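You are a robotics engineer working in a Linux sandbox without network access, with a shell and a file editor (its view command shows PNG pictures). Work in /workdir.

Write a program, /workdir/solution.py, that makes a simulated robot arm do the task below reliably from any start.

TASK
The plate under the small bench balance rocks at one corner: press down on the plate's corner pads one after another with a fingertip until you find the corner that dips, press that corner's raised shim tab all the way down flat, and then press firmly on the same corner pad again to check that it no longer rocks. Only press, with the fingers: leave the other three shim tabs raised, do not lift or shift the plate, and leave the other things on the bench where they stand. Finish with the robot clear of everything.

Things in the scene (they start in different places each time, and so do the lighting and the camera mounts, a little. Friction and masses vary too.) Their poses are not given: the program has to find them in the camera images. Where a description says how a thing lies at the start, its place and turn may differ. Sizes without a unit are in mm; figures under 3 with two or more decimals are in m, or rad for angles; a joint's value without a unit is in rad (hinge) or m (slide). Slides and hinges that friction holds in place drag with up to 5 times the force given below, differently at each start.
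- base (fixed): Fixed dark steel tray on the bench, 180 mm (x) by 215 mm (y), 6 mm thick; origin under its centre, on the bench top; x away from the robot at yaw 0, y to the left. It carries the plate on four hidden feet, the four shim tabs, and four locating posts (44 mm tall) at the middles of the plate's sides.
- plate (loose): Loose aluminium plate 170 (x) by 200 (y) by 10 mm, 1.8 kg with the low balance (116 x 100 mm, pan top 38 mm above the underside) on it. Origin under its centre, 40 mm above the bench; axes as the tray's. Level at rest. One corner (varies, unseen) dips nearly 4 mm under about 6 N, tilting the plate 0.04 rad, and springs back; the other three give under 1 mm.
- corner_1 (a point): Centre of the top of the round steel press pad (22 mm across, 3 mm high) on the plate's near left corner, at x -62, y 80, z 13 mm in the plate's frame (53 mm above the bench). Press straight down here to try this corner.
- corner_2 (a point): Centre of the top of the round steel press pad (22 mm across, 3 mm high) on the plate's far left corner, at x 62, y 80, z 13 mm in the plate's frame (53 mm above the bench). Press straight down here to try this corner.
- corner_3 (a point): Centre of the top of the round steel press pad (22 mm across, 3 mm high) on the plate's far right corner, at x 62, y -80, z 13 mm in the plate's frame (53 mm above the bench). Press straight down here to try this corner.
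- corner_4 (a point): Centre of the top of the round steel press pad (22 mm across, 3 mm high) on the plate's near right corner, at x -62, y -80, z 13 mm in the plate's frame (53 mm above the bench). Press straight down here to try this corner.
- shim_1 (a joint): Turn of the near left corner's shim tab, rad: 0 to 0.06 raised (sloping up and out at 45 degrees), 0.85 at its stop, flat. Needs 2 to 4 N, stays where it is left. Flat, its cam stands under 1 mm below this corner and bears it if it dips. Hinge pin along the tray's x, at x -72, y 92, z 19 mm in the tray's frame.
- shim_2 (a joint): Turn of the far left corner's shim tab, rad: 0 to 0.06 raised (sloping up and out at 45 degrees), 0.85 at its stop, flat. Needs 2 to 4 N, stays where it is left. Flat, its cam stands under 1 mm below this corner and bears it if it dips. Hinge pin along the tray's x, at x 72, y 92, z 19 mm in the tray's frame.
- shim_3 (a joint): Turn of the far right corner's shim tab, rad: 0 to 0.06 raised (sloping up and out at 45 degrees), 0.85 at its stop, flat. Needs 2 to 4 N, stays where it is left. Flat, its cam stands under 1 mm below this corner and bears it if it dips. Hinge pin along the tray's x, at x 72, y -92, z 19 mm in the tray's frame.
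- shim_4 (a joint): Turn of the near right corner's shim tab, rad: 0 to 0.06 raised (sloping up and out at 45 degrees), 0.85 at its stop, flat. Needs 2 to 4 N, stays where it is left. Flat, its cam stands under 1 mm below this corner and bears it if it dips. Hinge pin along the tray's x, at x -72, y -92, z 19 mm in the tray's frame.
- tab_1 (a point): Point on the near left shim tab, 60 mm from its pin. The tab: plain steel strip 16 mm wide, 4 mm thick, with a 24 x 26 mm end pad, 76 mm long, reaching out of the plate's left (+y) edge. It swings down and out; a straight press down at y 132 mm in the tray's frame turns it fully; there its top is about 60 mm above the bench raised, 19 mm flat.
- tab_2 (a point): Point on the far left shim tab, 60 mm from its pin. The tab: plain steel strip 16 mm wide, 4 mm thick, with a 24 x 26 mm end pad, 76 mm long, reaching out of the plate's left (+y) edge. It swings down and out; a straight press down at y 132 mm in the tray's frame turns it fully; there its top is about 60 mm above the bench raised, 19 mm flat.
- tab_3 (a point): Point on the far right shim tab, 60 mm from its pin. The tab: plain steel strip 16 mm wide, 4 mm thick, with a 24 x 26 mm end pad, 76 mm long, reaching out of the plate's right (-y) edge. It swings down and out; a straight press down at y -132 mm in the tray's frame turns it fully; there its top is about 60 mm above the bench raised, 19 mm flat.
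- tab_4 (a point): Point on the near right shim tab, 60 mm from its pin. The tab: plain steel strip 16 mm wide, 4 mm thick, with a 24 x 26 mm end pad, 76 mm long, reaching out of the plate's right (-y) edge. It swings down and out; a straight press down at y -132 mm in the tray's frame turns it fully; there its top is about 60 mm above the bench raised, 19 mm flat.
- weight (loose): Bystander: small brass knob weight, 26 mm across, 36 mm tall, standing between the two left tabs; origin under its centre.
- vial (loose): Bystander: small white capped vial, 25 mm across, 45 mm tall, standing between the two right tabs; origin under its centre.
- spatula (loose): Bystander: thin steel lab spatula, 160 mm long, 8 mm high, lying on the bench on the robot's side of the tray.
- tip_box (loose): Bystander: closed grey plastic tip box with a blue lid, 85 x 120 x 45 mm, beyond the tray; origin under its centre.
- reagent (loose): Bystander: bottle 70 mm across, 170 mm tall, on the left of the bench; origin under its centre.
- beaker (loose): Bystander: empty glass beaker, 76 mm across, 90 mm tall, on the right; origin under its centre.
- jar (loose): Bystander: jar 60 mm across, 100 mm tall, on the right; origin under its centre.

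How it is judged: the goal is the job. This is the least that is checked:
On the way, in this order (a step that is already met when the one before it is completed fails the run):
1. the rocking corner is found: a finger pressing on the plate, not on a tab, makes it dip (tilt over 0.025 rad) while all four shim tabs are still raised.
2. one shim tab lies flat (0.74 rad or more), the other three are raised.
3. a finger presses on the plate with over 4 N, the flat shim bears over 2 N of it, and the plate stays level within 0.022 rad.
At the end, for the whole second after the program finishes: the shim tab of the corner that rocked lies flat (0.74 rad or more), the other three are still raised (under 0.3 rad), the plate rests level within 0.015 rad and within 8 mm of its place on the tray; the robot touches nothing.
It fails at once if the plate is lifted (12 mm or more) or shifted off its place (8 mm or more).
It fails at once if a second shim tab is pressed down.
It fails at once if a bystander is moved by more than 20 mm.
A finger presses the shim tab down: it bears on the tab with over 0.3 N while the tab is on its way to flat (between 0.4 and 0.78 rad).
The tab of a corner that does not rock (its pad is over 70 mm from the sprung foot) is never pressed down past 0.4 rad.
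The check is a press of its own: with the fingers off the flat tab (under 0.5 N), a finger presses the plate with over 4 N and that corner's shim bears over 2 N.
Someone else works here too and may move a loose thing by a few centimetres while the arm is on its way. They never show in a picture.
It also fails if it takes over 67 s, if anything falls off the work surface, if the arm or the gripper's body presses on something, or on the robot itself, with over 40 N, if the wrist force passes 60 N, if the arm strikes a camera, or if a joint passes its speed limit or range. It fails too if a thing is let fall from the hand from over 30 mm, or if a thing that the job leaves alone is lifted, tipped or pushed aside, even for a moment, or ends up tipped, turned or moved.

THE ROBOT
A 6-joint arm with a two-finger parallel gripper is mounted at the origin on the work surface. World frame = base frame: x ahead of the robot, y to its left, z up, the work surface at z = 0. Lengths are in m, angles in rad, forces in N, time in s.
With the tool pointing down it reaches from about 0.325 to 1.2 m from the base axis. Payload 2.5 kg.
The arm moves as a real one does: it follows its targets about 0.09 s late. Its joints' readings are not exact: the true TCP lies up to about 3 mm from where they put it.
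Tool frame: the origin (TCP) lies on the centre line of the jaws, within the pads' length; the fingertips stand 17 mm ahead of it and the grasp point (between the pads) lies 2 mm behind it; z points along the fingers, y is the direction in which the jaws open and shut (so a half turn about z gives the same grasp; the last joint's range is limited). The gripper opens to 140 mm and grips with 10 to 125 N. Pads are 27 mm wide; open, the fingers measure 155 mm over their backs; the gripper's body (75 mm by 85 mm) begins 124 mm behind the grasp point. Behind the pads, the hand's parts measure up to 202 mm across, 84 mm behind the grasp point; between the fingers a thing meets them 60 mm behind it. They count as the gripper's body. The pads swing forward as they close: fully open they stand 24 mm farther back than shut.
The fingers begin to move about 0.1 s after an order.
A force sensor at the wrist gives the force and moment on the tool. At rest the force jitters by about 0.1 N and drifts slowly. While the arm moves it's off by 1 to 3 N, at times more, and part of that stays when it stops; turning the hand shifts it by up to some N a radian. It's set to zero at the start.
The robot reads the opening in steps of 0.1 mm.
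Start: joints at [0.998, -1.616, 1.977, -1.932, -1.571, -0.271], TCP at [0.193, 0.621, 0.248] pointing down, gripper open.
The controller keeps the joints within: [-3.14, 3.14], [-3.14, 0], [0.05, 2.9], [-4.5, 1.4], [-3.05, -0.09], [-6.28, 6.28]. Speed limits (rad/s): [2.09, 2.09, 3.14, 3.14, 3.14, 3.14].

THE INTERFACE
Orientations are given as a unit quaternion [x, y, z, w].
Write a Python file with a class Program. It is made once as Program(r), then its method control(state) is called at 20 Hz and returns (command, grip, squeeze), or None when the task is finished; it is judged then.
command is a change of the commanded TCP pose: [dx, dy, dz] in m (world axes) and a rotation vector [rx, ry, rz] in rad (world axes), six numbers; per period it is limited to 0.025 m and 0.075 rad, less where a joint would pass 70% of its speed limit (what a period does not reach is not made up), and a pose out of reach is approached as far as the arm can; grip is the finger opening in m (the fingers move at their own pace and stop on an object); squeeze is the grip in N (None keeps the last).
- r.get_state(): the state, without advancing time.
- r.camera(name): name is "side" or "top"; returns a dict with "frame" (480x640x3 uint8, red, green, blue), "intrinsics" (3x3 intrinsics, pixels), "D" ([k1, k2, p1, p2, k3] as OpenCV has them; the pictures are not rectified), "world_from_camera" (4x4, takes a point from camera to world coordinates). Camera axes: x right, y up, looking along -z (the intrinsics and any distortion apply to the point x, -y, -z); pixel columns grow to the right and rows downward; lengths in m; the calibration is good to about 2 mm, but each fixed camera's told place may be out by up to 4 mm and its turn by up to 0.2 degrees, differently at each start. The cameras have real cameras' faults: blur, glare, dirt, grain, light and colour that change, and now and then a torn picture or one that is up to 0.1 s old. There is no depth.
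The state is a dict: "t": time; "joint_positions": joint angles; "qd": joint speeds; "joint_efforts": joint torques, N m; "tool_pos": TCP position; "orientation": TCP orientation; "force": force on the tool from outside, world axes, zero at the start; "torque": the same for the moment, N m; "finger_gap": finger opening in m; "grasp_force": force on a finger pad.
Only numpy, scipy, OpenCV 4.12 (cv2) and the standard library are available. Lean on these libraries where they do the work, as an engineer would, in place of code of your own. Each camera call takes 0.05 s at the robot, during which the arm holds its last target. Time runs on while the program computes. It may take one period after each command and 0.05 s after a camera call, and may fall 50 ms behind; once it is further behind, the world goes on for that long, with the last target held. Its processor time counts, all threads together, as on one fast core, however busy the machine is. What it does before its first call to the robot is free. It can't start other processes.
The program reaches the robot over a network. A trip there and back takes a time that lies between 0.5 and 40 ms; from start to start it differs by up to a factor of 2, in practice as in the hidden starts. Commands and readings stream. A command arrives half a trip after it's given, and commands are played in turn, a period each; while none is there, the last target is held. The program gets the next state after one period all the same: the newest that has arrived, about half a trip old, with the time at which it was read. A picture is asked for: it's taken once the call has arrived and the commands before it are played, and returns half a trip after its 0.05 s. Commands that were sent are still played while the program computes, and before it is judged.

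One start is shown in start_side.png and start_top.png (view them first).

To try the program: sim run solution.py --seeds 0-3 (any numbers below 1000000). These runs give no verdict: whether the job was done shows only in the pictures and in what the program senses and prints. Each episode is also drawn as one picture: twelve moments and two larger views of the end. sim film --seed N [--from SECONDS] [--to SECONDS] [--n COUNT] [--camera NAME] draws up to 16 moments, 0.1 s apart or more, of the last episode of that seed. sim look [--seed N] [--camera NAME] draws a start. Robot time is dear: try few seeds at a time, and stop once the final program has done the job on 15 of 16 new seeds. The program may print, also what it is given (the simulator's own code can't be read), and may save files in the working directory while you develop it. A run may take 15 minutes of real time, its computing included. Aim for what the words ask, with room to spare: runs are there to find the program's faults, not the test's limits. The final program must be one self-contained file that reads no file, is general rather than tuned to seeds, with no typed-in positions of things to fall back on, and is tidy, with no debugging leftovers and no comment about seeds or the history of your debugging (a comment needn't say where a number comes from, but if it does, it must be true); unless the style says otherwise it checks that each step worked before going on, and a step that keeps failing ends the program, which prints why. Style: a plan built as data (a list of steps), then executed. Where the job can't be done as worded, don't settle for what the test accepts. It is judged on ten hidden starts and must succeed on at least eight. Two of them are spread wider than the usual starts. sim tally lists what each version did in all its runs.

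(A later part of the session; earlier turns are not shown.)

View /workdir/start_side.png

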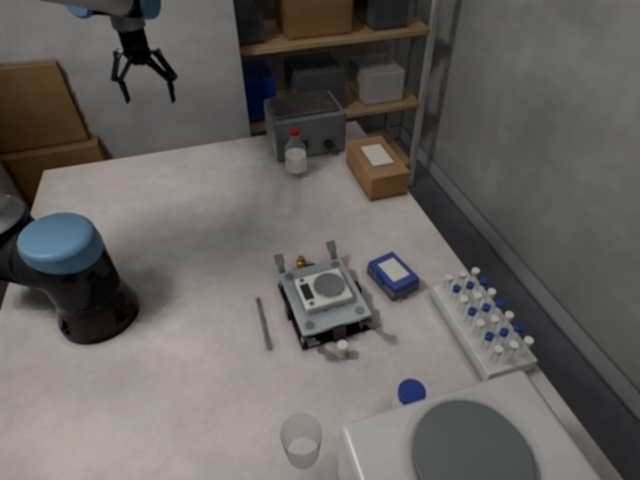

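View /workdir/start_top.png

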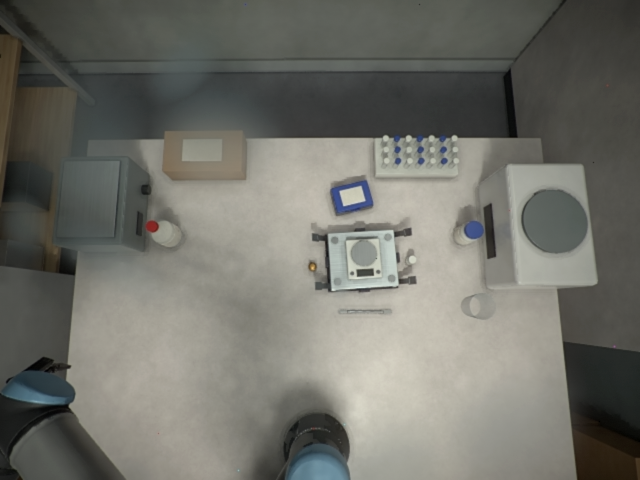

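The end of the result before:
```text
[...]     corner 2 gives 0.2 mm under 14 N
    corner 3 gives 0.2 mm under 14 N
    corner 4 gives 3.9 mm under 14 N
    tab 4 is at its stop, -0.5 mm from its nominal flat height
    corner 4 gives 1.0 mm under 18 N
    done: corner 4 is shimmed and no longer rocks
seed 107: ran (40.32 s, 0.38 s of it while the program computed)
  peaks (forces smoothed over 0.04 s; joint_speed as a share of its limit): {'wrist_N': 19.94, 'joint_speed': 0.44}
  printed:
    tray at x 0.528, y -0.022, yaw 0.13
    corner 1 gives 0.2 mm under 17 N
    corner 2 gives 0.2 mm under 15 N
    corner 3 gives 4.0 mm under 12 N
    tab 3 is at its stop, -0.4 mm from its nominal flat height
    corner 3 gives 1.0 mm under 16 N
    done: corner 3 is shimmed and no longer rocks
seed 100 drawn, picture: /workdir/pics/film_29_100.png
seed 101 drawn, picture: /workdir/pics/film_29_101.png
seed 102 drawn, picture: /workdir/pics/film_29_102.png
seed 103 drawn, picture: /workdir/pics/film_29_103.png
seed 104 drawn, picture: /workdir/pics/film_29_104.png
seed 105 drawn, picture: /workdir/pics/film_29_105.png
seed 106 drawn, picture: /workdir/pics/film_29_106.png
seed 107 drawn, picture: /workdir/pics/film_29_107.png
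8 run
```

```bash
cd /workdir; sim run solution.py --seeds 108-115 | grep -v drawn; python3 - <<'E'
import cv2,glob,numpy as np
for k,seeds in enumerate((range(100,108),range(108,116))):
    t=[]
    for s in seeds:
        im=cv2.imread(glob.glob('pics/film_*_%d.png'%s)[0])
        a=cv2.resize(im[:225,:300],(600,450),interpolation=cv2.INTER_CUBIC); b=im[675:1125,600:]
        p=np.hstack([cv2.resize(x[130:410,170:430],None,fx=1.7,fy=1.7,interpolation=cv2.INTER_CUBIC) for x in (a,b)])
        cv2.putText(p,str(s),(5,30),0,1,(0,0,255),2); t.append(p)
    cv2.imwrite('pics/ends%d.png'%k,np.vstack([np.hstack(t[i:i+2]) for i in range(0,8,2)]))
E
```

View /workdir/pics/ends0.png

View /workdir/pics/ends1.png

```text
seed 108: ran (34.52 s, 0.39 s of it while the program computed)
  peaks (forces smoothed over 0.04 s; joint_speed as a share of its limit): {'wrist_N': 22.1, 'joint_speed': 0.4}
  printed:
    tray at x 0.583, y -0.017, yaw -0.08
    corner 1 gives 0.1 mm under 14 N
    corner 2 gives 3.8 mm under 11 N
    tab 2 is at its stop, +0.0 mm from its nominal flat height
    corner 2 gives 0.9 mm under 15 N
    done: corner 2 is shimmed and no longer rocks
seed 109: ran (40.54 s, 0.36 s of it while the program computed)
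  peaks (forces smoothed over 0.04 s; joint_speed as a share of its limit): {'wrist_N': 22.05, 'joint_speed': 0.38}
  printed:
    tray at x 0.612, y -0.011, yaw -0.09
    corner 1 gives 0.2 mm under 14 N
    corner 2 gives 0.2 mm under 13 N
    corner 3 gives 4.0 mm under 12 N
    tab 3 is at its stop, -0.5 mm from its nominal flat height
    corner 3 gives 1.0 mm under 15 N
    done: corner 3 is shimmed and no longer rocks
seed 110: ran (39.92 s, 0.38 s of it while the program computed)
  peaks (forces smoothed over 0.04 s; joint_speed as a share of its limit): {'wrist_N': 22.03, 'joint_speed': 0.37}
  printed:
    tray at x 0.587, y 0.110, yaw 0.01
    corner 1 gives 0.2 mm under 15 N
    corner 2 gives 0.2 mm under 12 N
    corner 3 gives 4.0 mm under 12 N
    tab 3 is at its stop, -0.4 mm from its nominal flat height
    corner 3 gives 1.0 mm under 15 N
    done: corner 3 is shimmed and no longer rocks
seed 111: ran (34.74 s, 0.41 s of it while the program computed)
  peaks (forces smoothed over 0.04 s; joint_speed as a share of its limit): {'wrist_N': 23.97, 'joint_speed': 0.41}
  printed:
    tray at x 0.605, y -0.047, yaw 0.09
    corner 1 gives 0.2 mm under 17 N
    corner 2 gives 3.8 mm under 12 N
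    tab 2 is at its stop, +0.1 mm from its nominal flat height
    corner 2 gives 1.0 mm under 16 N
    done: corner 2 is shimmed and no longer rocks
seed 112: ran (34.13 s, 0.41 s of it while the program computed)
  peaks (forces smoothed over 0.04 s; joint_speed as a share of its limit): {'wrist_N': 19.39, 'joint_speed': 0.29}
  printed:
    tray at x 0.534, y 0.135, yaw -0.27
    corner 1 gives 0.1 mm under 14 N
    corner 2 gives 3.9 mm under 12 N
    tab 2 is at its stop, +0.1 mm from its nominal flat height
    corner 2 gives 1.0 mm under 17 N
    done: corner 2 is shimmed and no longer rocks
seed 113: ran (45.3 s, 0.38 s of it while the program computed)
  peaks (forces smoothed over 0.04 s; joint_speed as a share of its limit): {'wrist_N': 19.87, 'joint_speed': 0.48}
  printed:
    tray at x 0.538, y -0.164, yaw 0.07
    corner 1 gives 0.2 mm under 17 N
    corner 2 gives 0.2 mm under 13 N
    corner 3 gives 0.2 mm under 15 N
    corner 4 gives 3.8 mm under 14 N
    tab 4 is at its stop, +0.1 mm from its nominal flat height
    corner 4 gives 0.9 mm under 17 N
    done: corner 4 is shimmed and no longer rocks
seed 114: ran (45.79 s, 0.42 s of it while the program computed)
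  peaks (forces smoothed over 0.04 s; joint_speed as a share of its limit): {'wrist_N': 21.34, 'joint_speed': 0.43}
  printed:
    tray at x 0.584, y -0.082, yaw 0.12
    corner 1 gives 0.2 mm under 17 N
    corner 2 gives 0.2 mm under 13 N
    corner 3 gives 0.1 mm under 13 N
    corner 4 gives 3.9 mm under 13 N
    tab 4 is at its stop, -0.3 mm from its nominal flat height
    corner 4 gives 1.0 mm under 17 N
    done: corner 4 is shimmed and no longer rocks
seed 115: ran (28.67 s, 0.4 s of it while the program computed)
  peaks (forces smoothed over 0.04 s; joint_speed as a share of its limit): {'wrist_N': 25.78, 'joint_speed': 0.48}
  printed:
    tray at x 0.521, y -0.092, yaw 0.18
    corner 1 gives 3.7 mm under 15 N
    tab 1 is at its stop, -0.0 mm from its nominal flat height
    corner 1 gives 0.8 mm under 17 N
    done: corner 1 is shimmed and no longer rocks
8 run
```

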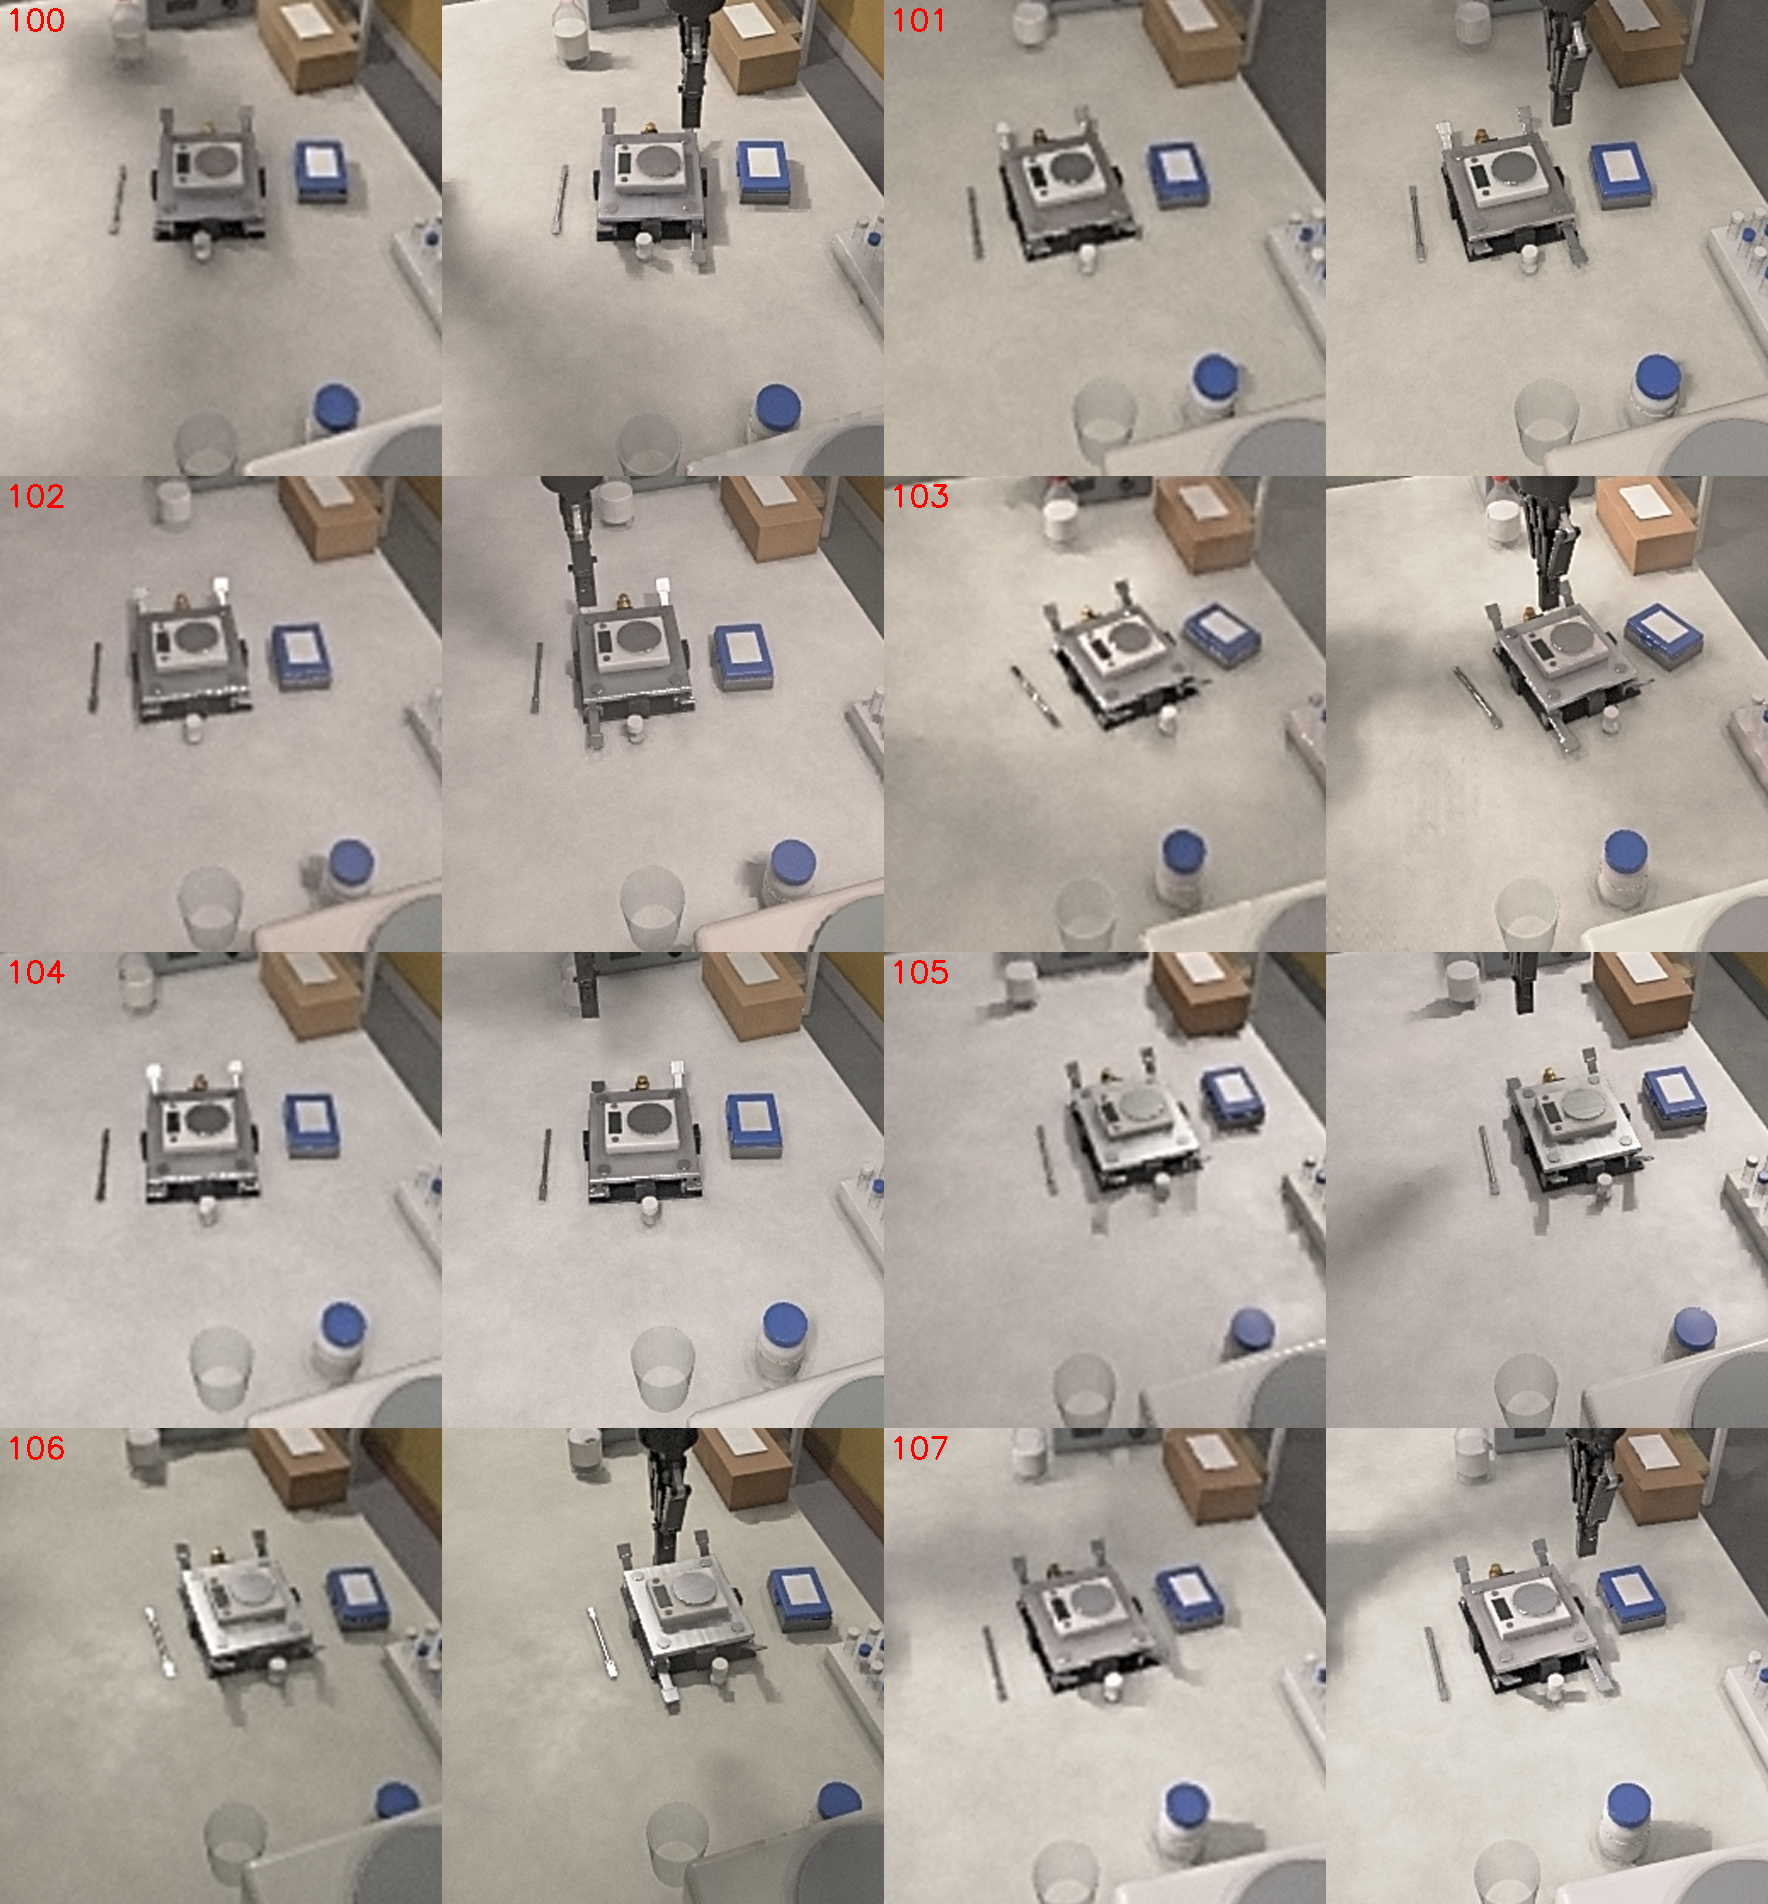

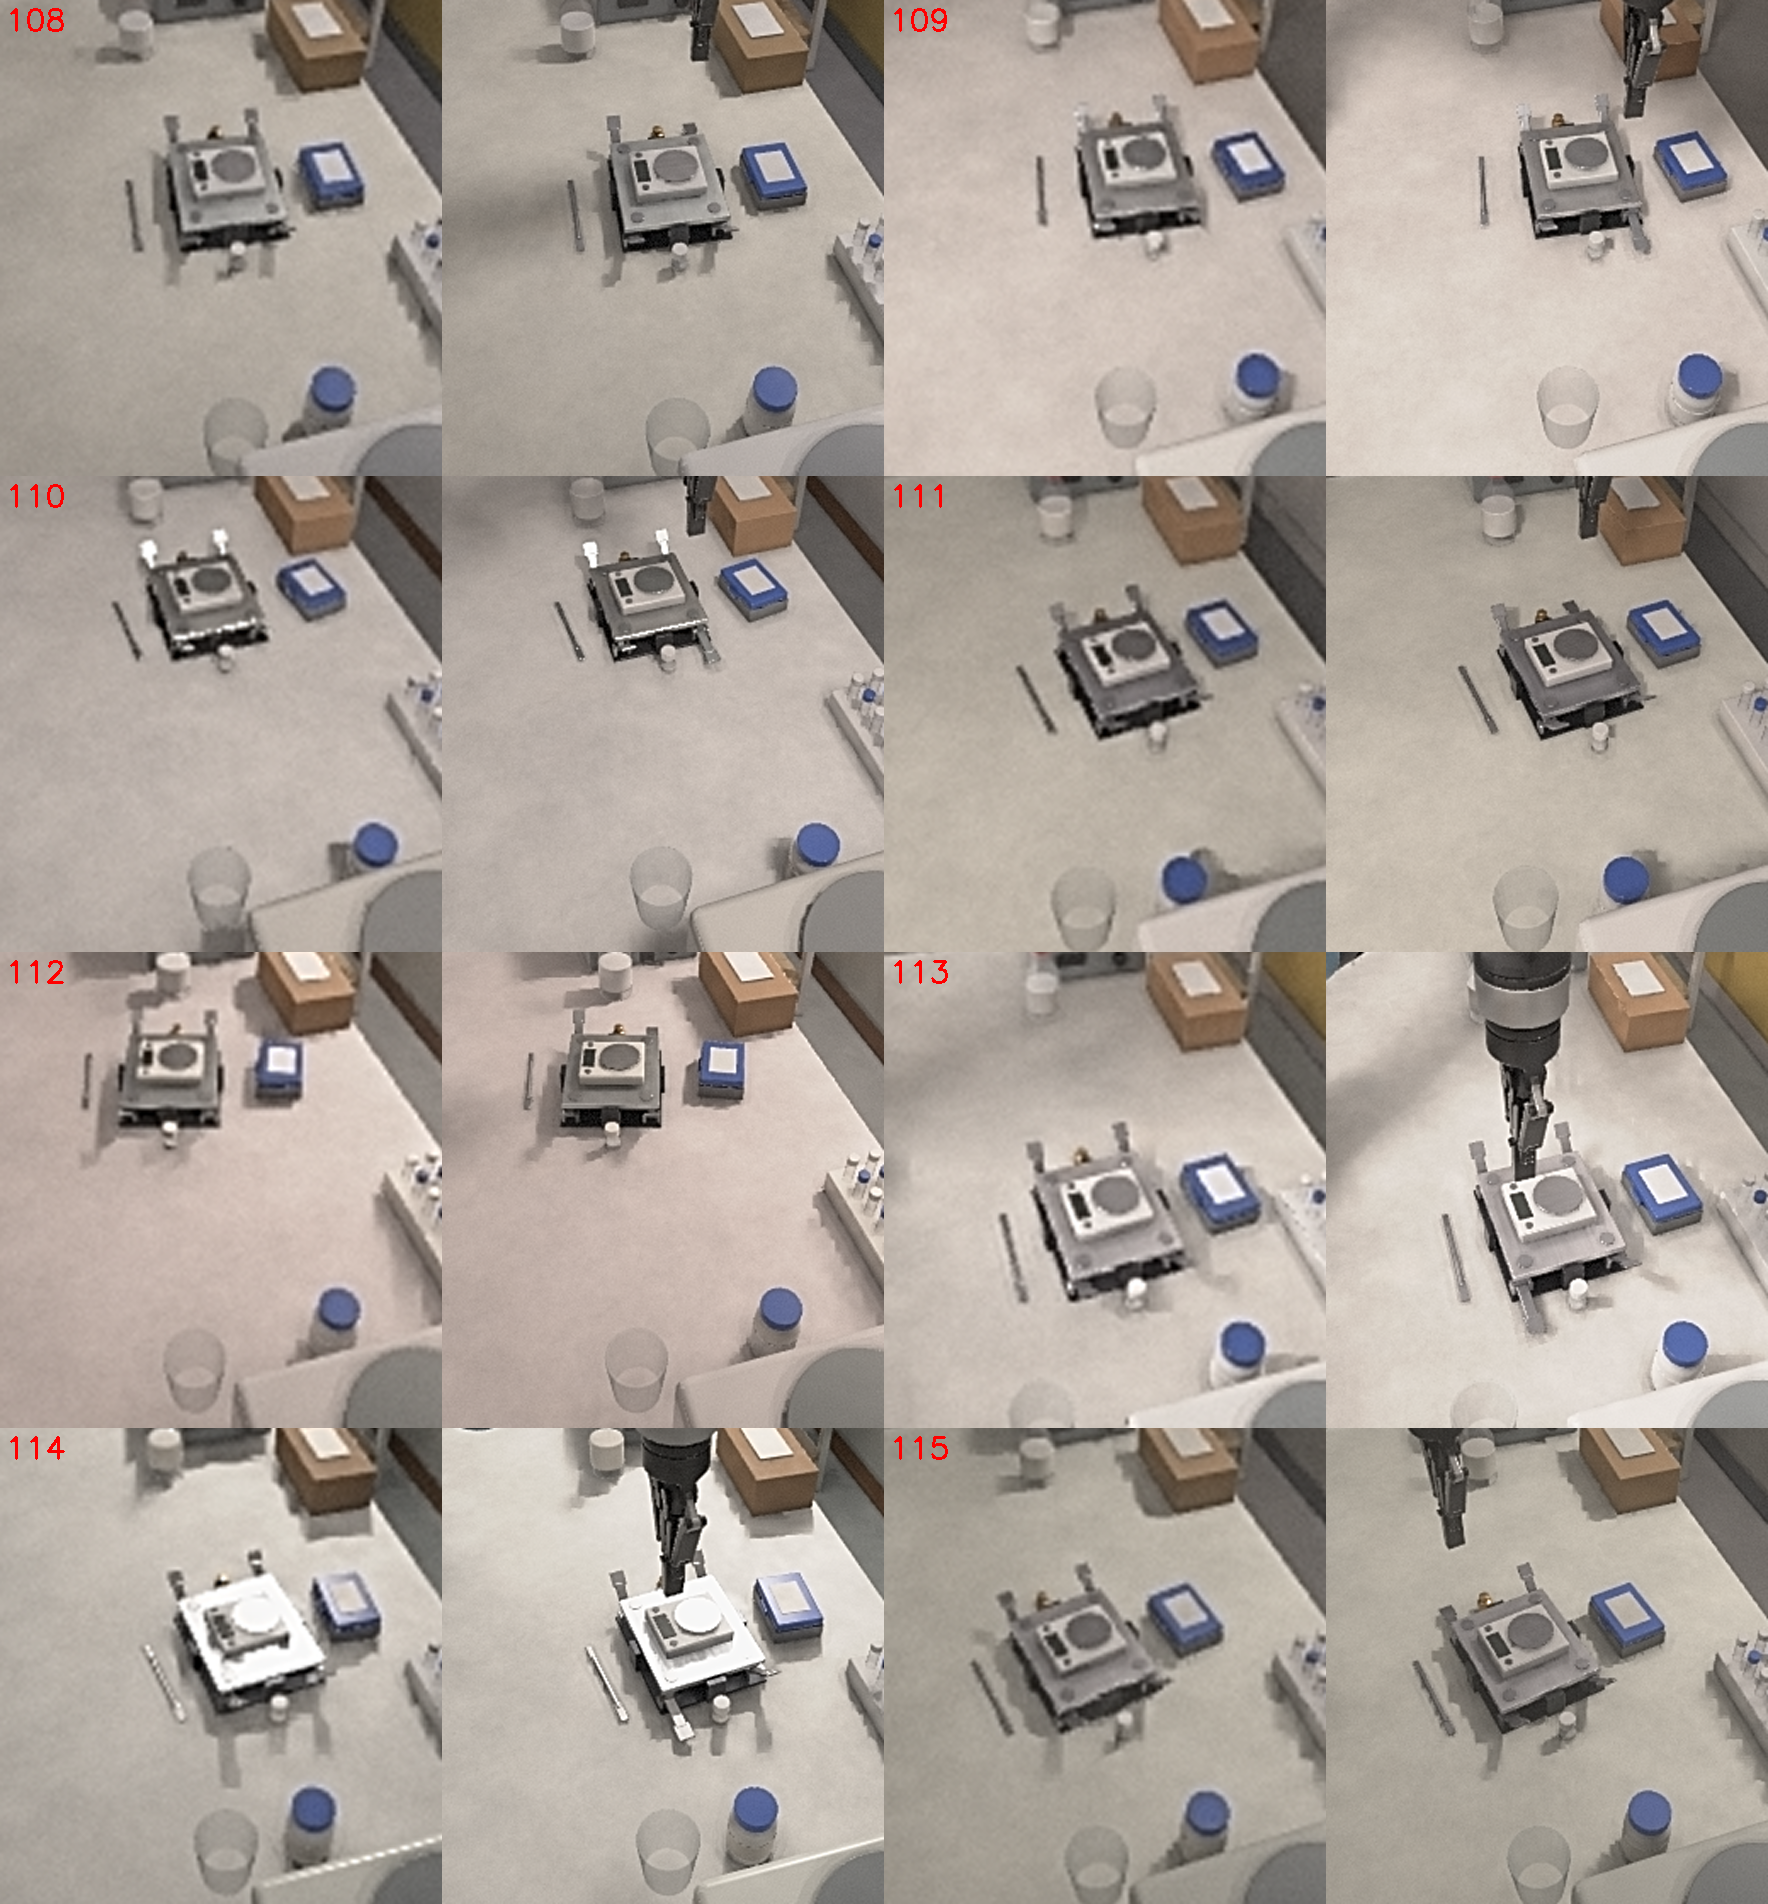

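```bash
cd /workdir; sim tally; sed -n '1,72p;195,420p' solution.py; grep -n -i -E "open\(|seed|pickle|debug" solution.py; for n in $(grep -oE "^[A-Z_]+ =" solution.py | cut -d' ' -f1); do [ $(grep -cw $n solution.py) -lt 2 ] && echo unused $n; done; true
```

```text
version 1, cap.py: 16 runs, on seeds 0-15; peak wrist force 0 N, highest fall 0 mm, largest shift of a thing to be left alone 0 mm
version 2, exp.py: 1 runs, on seeds 0; peak wrist force 35 N, highest fall 0 mm, largest shift of a thing to be left alone 0 mm
version 3, dev.py: 4 runs, on seeds 1-4; peak wrist force 27 N, highest fall 0 mm, largest shift of a thing to be left alone 0 mm
version 4, solution.py as it stands: 16 runs, on seeds 100-115; peak wrist force 31 N, highest fall 0 mm, largest shift of a thing to be left alone 0 mm
"""Find the rocking corner of the balance plate, shim it, and check it.

The tray is found by fitting an edge model to both cameras' pictures. The rest is done by
touch, with the shut fingers pointing down. PLAN, near the end, lists the steps.
Units are m, rad, N and s. Heights are those of the fingertips.
"""
from collections import namedtuple

import cv2
import numpy as np
from scipy.ndimage import map_coordinates
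from scipy.optimize import minimize
from scipy.spatial.transform import Rotation

PERIOD = 0.05
TIP_AHEAD = 0.017           # fingertips ahead of the TCP
SQUEEZE = 60.0

# Geometry in the tray's frame. Points are for corner 2; CORNER_SIGNS mirrors them.
CORNER_SIGNS = {1: (-1, 1), 2: (1, 1), 3: (1, -1), 4: (-1, -1)}
PAD_XY = np.array([0.062, 0.080])
PLATE_Z = 0.050
PAD_Z = 0.053
BALANCE_Z = 0.074
PAN_Z = 0.078
TAB_FLAT_Z = 0.019
HOP_Z = 0.100               # clears the balance and the raised tabs
CLEAR_Z = 0.230             # clears the tallest loose thing
# The stroke on a tab meets it well short of its end, where friction could lock it, and
# follows it outward. It runs a little off the tab's middle, away from the weight or vial.
TAB_STROKE = [(0.075, 0.117, 0.078), (0.075, 0.134, 0.035), (0.075, 0.134, 0.024)]

# Vision.
CAMERAS = ("top", "side")
FRAMES = 3
SEARCH_X = (0.20, 1.00)     # the bench ahead of the robot
SEARCH_Y = (-0.50, 0.50)
SEARCH_YAWS = np.arange(-0.9, 0.91, 0.04)
CELL = 0.004
MIN_FIT = 0.38
MAX_CAMERA_GAP = 0.025
MAX_CAMERA_TURN = 0.06

# Motion.
TRAVEL_SPEED = 0.40
TRAVEL_ACCEL = 1.0
TURN_SPEED = 1.0
TAB_SPEED = 0.015
PRESS_SPEED = 0.0025
SETTLE_TIME = 0.25

# Touch.
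FIRST_STANDOFF = 0.007      # a press starts this far above the pad while its height is unfelt
STANDOFF = 0.004
PRESS_DEPTH = 0.010         # a press gives up this far below the pad
TOUCH_FORCE = 1.5
TRY_FORCE = 9.0
CHECK_FORCE = 12.0
BUMP_FORCE = 15.0
MAX_FORCE = 42.0
TAB_STOP_FORCE = 6.0        # rise beyond what the tab's drag explains
TAB_TOLERANCE = 0.0025
ROCKING_GIVE = 0.0023       # between a borne corner's 1 mm and a rocking one's 4 mm

TRIES = 3


class StepFailed(Exception):
    """A step's own check did not pass."""


# ---------------------------------------------------------------- vision
    if not clear:
        raise StepFailed("neither camera shows the plate clearly")
    poses = np.array([pose for _, pose in clear])
    spread = np.ptp(poses, axis=0)
    if np.linalg.norm(spread[:2]) > MAX_CAMERA_GAP or spread[2] > MAX_CAMERA_TURN:
        raise StepFailed("the cameras disagree about where the plate is")
    # Take the point in the plate's plane that is nearest to the cameras' lines of sight.
    weights = []
    for view, pose in clear:
        sight = np.array([pose[0], pose[1], PLATE_Z]) - view.origin
        weights.append(np.eye(2) - np.outer(sight[:2], sight[:2]) / (sight @ sight))
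    xy = np.linalg.solve(sum(weights), sum(w @ pose[:2] for w, pose in zip(weights, poses)))
    return np.append(xy, poses[:, 2].mean())


# ---------------------------------------------------------------- motion and touch

class Arm:
    """Moves of the fingertips. Each is a generator that yields one command per period."""

    def __init__(self, state):
        self.state = state
        self.force_zero = np.zeros(3)

    @property
    def tip(self):
        return np.asarray(self.state["tool_pos"]) - [0, 0, TIP_AHEAD]

    @property
    def force(self):
        return np.asarray(self.state["force"]) - self.force_zero

    def settle(self):
        """Hold still for a moment; returns the mean force."""
        forces = []
        for _ in range(round(SETTLE_TIME / PERIOD)):
            yield np.zeros(6)
            forces.append(self.force)
        return np.mean(forces, axis=0)

    def zero_force(self):
        offset = yield from self.settle()
        self.force_zero += offset

    def offset_to(self, goal, yaw):
        """The shift and turn still to go; a yaw of None keeps the hand's orientation."""
        turn = np.zeros(3)
        if yaw is not None:
            wanted = Rotation.from_euler("xz", [np.pi, yaw])
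            turn = (wanted * Rotation.from_quat(self.state["orientation"]).inv()).as_rotvec()
        return goal - self.tip, turn

    def move(self, goal, yaw=None):
        """A smooth straight move through free space."""
        force_limit = np.linalg.norm(self.force) + BUMP_FORCE
        shift, turn = self.offset_to(goal, yaw)
        for _ in range(TRIES):
            distance = np.linalg.norm(shift)
            duration = max(1.5 * distance / TRAVEL_SPEED, np.sqrt(6 * distance / TRAVEL_ACCEL),
                           1.5 * np.linalg.norm(turn) / TURN_SPEED)
            s = np.linspace(0, 1, int(duration / PERIOD) + 2)
            for share in np.diff(3 * s ** 2 - 2 * s ** 3):
                yield share * np.append(shift, turn)
                if np.linalg.norm(self.force) > force_limit:
                    raise StepFailed("the hand met something on its way")
            yield from self.settle()
            shift, turn = self.offset_to(goal, yaw)
            if np.linalg.norm(shift) < 0.0015 and np.linalg.norm(turn) < 0.01:
                return
        raise StepFailed("the arm did not get to its goal")

    def rise(self, z):
        """Go straight up to at least this height."""
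        if self.tip[2] < z:
            yield from self.move(np.append(self.tip[:2], z))

    def push(self, goal, speed, force_limit):
        """Push toward the goal until there, or until the upward force reaches the limit.
        Returns the heights and upward forces on the way, and whether it met the limit."""
        shift = goal - self.tip
        periods = int(np.linalg.norm(shift) / (speed * PERIOD)) + 1
        heights, forces = [self.tip[2]], [self.force[2]]
        for _ in range(periods):
            yield np.append(shift / periods, np.zeros(3))
            heights.append(self.tip[2])
            forces.append(self.force[2])
            stopped = forces[-1] >= force_limit or np.linalg.norm(self.force) >= MAX_FORCE
            if stopped:
                break
        yield from self.settle()
        return np.array(heights), np.array(forces), stopped


# ---------------------------------------------------------------- the job

class Job:
    """The steps of the job and what they have found out. A step is a generator of commands
    that raises StepFailed when its check does not pass."""

    def __init__(self, robot):
        self.robot = robot
        self.arm = Arm(robot.get_state())
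        self.tray = None
        self.height_error = None    # the pads' height as the arm feels it, less PAD_Z
        self.rocking = None
        self.tab_force = 0.0        # the force at which the tab counts as on its stop

    def at(self, corner, x, y, z):
        """A point given for corner 2, mirrored to this corner, in the arm's coordinates."""
        sx, sy = CORNER_SIGNS[corner]
        return to_world(self.tray, [sx * x, sy * y, z + (self.height_error or 0.0)])

    def approach(self, corner, x, y, z):
        """Hop over to a point and come down to it, ready to feel."""
        yield from self.arm.move(self.at(corner, x, y, HOP_Z), self.tray[2])
        yield from self.arm.move(self.at(corner, x, y, z), self.tray[2])
        yield from self.arm.zero_force()

    def press_pad(self, corner, force):
        """Press a corner's pad and let go; returns how far it gave."""
        standoff = FIRST_STANDOFF if self.height_error is None else STANDOFF
        yield from self.approach(corner, *PAD_XY, PAD_Z + standoff)
        heights, forces, stopped = yield from self.arm.push(
            self.at(corner, *PAD_XY, PAD_Z - PRESS_DEPTH), PRESS_SPEED, force)
        held = (yield from self.arm.settle())[2]
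        if not stopped or held < 0.7 * force:
            raise StepFailed(f"pad {corner} did not bear the press")
        free = heights[forces < TOUCH_FORCE]
        if free.size == 0 or np.ptp(free) < 0.0015:
            self.height_error = None
            raise StepFailed(f"there was a force before the fingers reached pad {corner}")
        self.height_error = free[-1] - PAD_Z
        give = free[-1] - heights[-1]
        print(f"corner {corner} gives {give * 1000:.1f} mm under {held:.0f} N")
        yield from self.arm.rise(HOP_Z)
        return give

    def find_tray(self):
        yield from self.arm.settle()
        shots = [[self.robot.camera(name) for name in CAMERAS] for _ in range(FRAMES)]
        self.tray = locate_tray([View(series) for series in zip(*shots)])
        print("tray at x {:.3f}, y {:.3f}, yaw {:.2f}".format(*self.tray))

    def go_over_tray(self):
        yield from self.arm.move(self.at(1, *PAD_XY, CLEAR_Z), self.tray[2])
        if self.arm.state["finger_gap"] > 0.002:
            raise StepFailed("the fingers are not shut")

    def try_corner(self, corner):
        give = yield from self.press_pad(corner, TRY_FORCE)
        if give > ROCKING_GIVE:
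            self.rocking = corner

    def flatten_tab(self):
        if self.rocking is None:
            raise StepFailed("no corner dipped, so there is no tab to press")
        arm, corner = self.arm, self.rocking
        yield from self.approach(corner, *TAB_STROKE[0])
        for point in TAB_STROKE[1:]:
            _, forces, stopped = yield from arm.push(self.at(corner, *point), TAB_SPEED, MAX_FORCE)
            if stopped:
                raise StepFailed(f"tab {corner} is blocked")
        # Near flat the load passes to the fingertips' inner edge, and the shorter lever can
        # add up to a half to the drag. Each new try presses harder than the last.
        self.tab_force = max(self.tab_force, 1.5 * np.median(forces)) + TAB_STOP_FORCE
        flat = self.at(corner, *TAB_STROKE[-1][:2], TAB_FLAT_Z)
        _, _, stopped = yield from arm.push(flat - [0, 0, 2 * TAB_TOLERANCE], PRESS_SPEED,
                                            self.tab_force)
        height = arm.tip[2] - flat[2]
        if not stopped or abs(height) > TAB_TOLERANCE:
            raise StepFailed(f"the press on tab {corner} ended {height * 1000:+.1f} mm from flat")
        print(f"tab {corner} is at its stop, {height * 1000:+.1f} mm from its nominal flat height")
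        yield from arm.rise(HOP_Z)

    def check_corner(self):
        give = yield from self.press_pad(self.rocking, CHECK_FORCE)
        if give > ROCKING_GIVE:
            raise StepFailed(f"corner {self.rocking} still rocks")

    def withdraw(self):
        yield from self.arm.rise(CLEAR_Z)

    def corner_found(self):
        return self.rocking is not None


Step = namedtuple("Step", "name action args skip_if", defaults=((), None))

PLAN = [
    Step("find the tray", Job.find_tray),
    Step("go over the tray with the fingers shut", Job.go_over_tray),
    Step("try corner 1", Job.try_corner, (1,)),
    Step("try corner 2", Job.try_corner, (2,), skip_if=Job.corner_found),
    Step("try corner 3", Job.try_corner, (3,), skip_if=Job.corner_found),
    Step("try corner 4", Job.try_corner, (4,), skip_if=Job.corner_found),
    Step("press the rocking corner's tab flat", Job.flatten_tab),
    Step("check that the corner no longer rocks", Job.check_corner),
    Step("withdraw", Job.withdraw),
]


def attempt(step, job):
    """Run a step, lifting the fingers after each failure; returns whether it worked."""
    for _ in range(TRIES):
        try:
            yield from step.action(job, *step.args)
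            return True
        except StepFailed as reason:
            print(f"'{step.name}' failed: {reason}")
        yield from job.arm.rise(HOP_Z)
    return False


def execute(plan, job):
    """Run the plan's steps in turn; one that keeps failing ends the run."""
    try:
        for step in plan:
            if step.skip_if and step.skip_if(job):
                continue
            if not (yield from attempt(step, job)):
                print(f"giving up: '{step.name}' failed {TRIES} times")
                yield from job.withdraw()
                return
        print(f"done: corner {job.rocking} is shimmed and no longer rocks")
    except StepFailed as reason:
        print(f"giving up: could not back away, {reason}")
```

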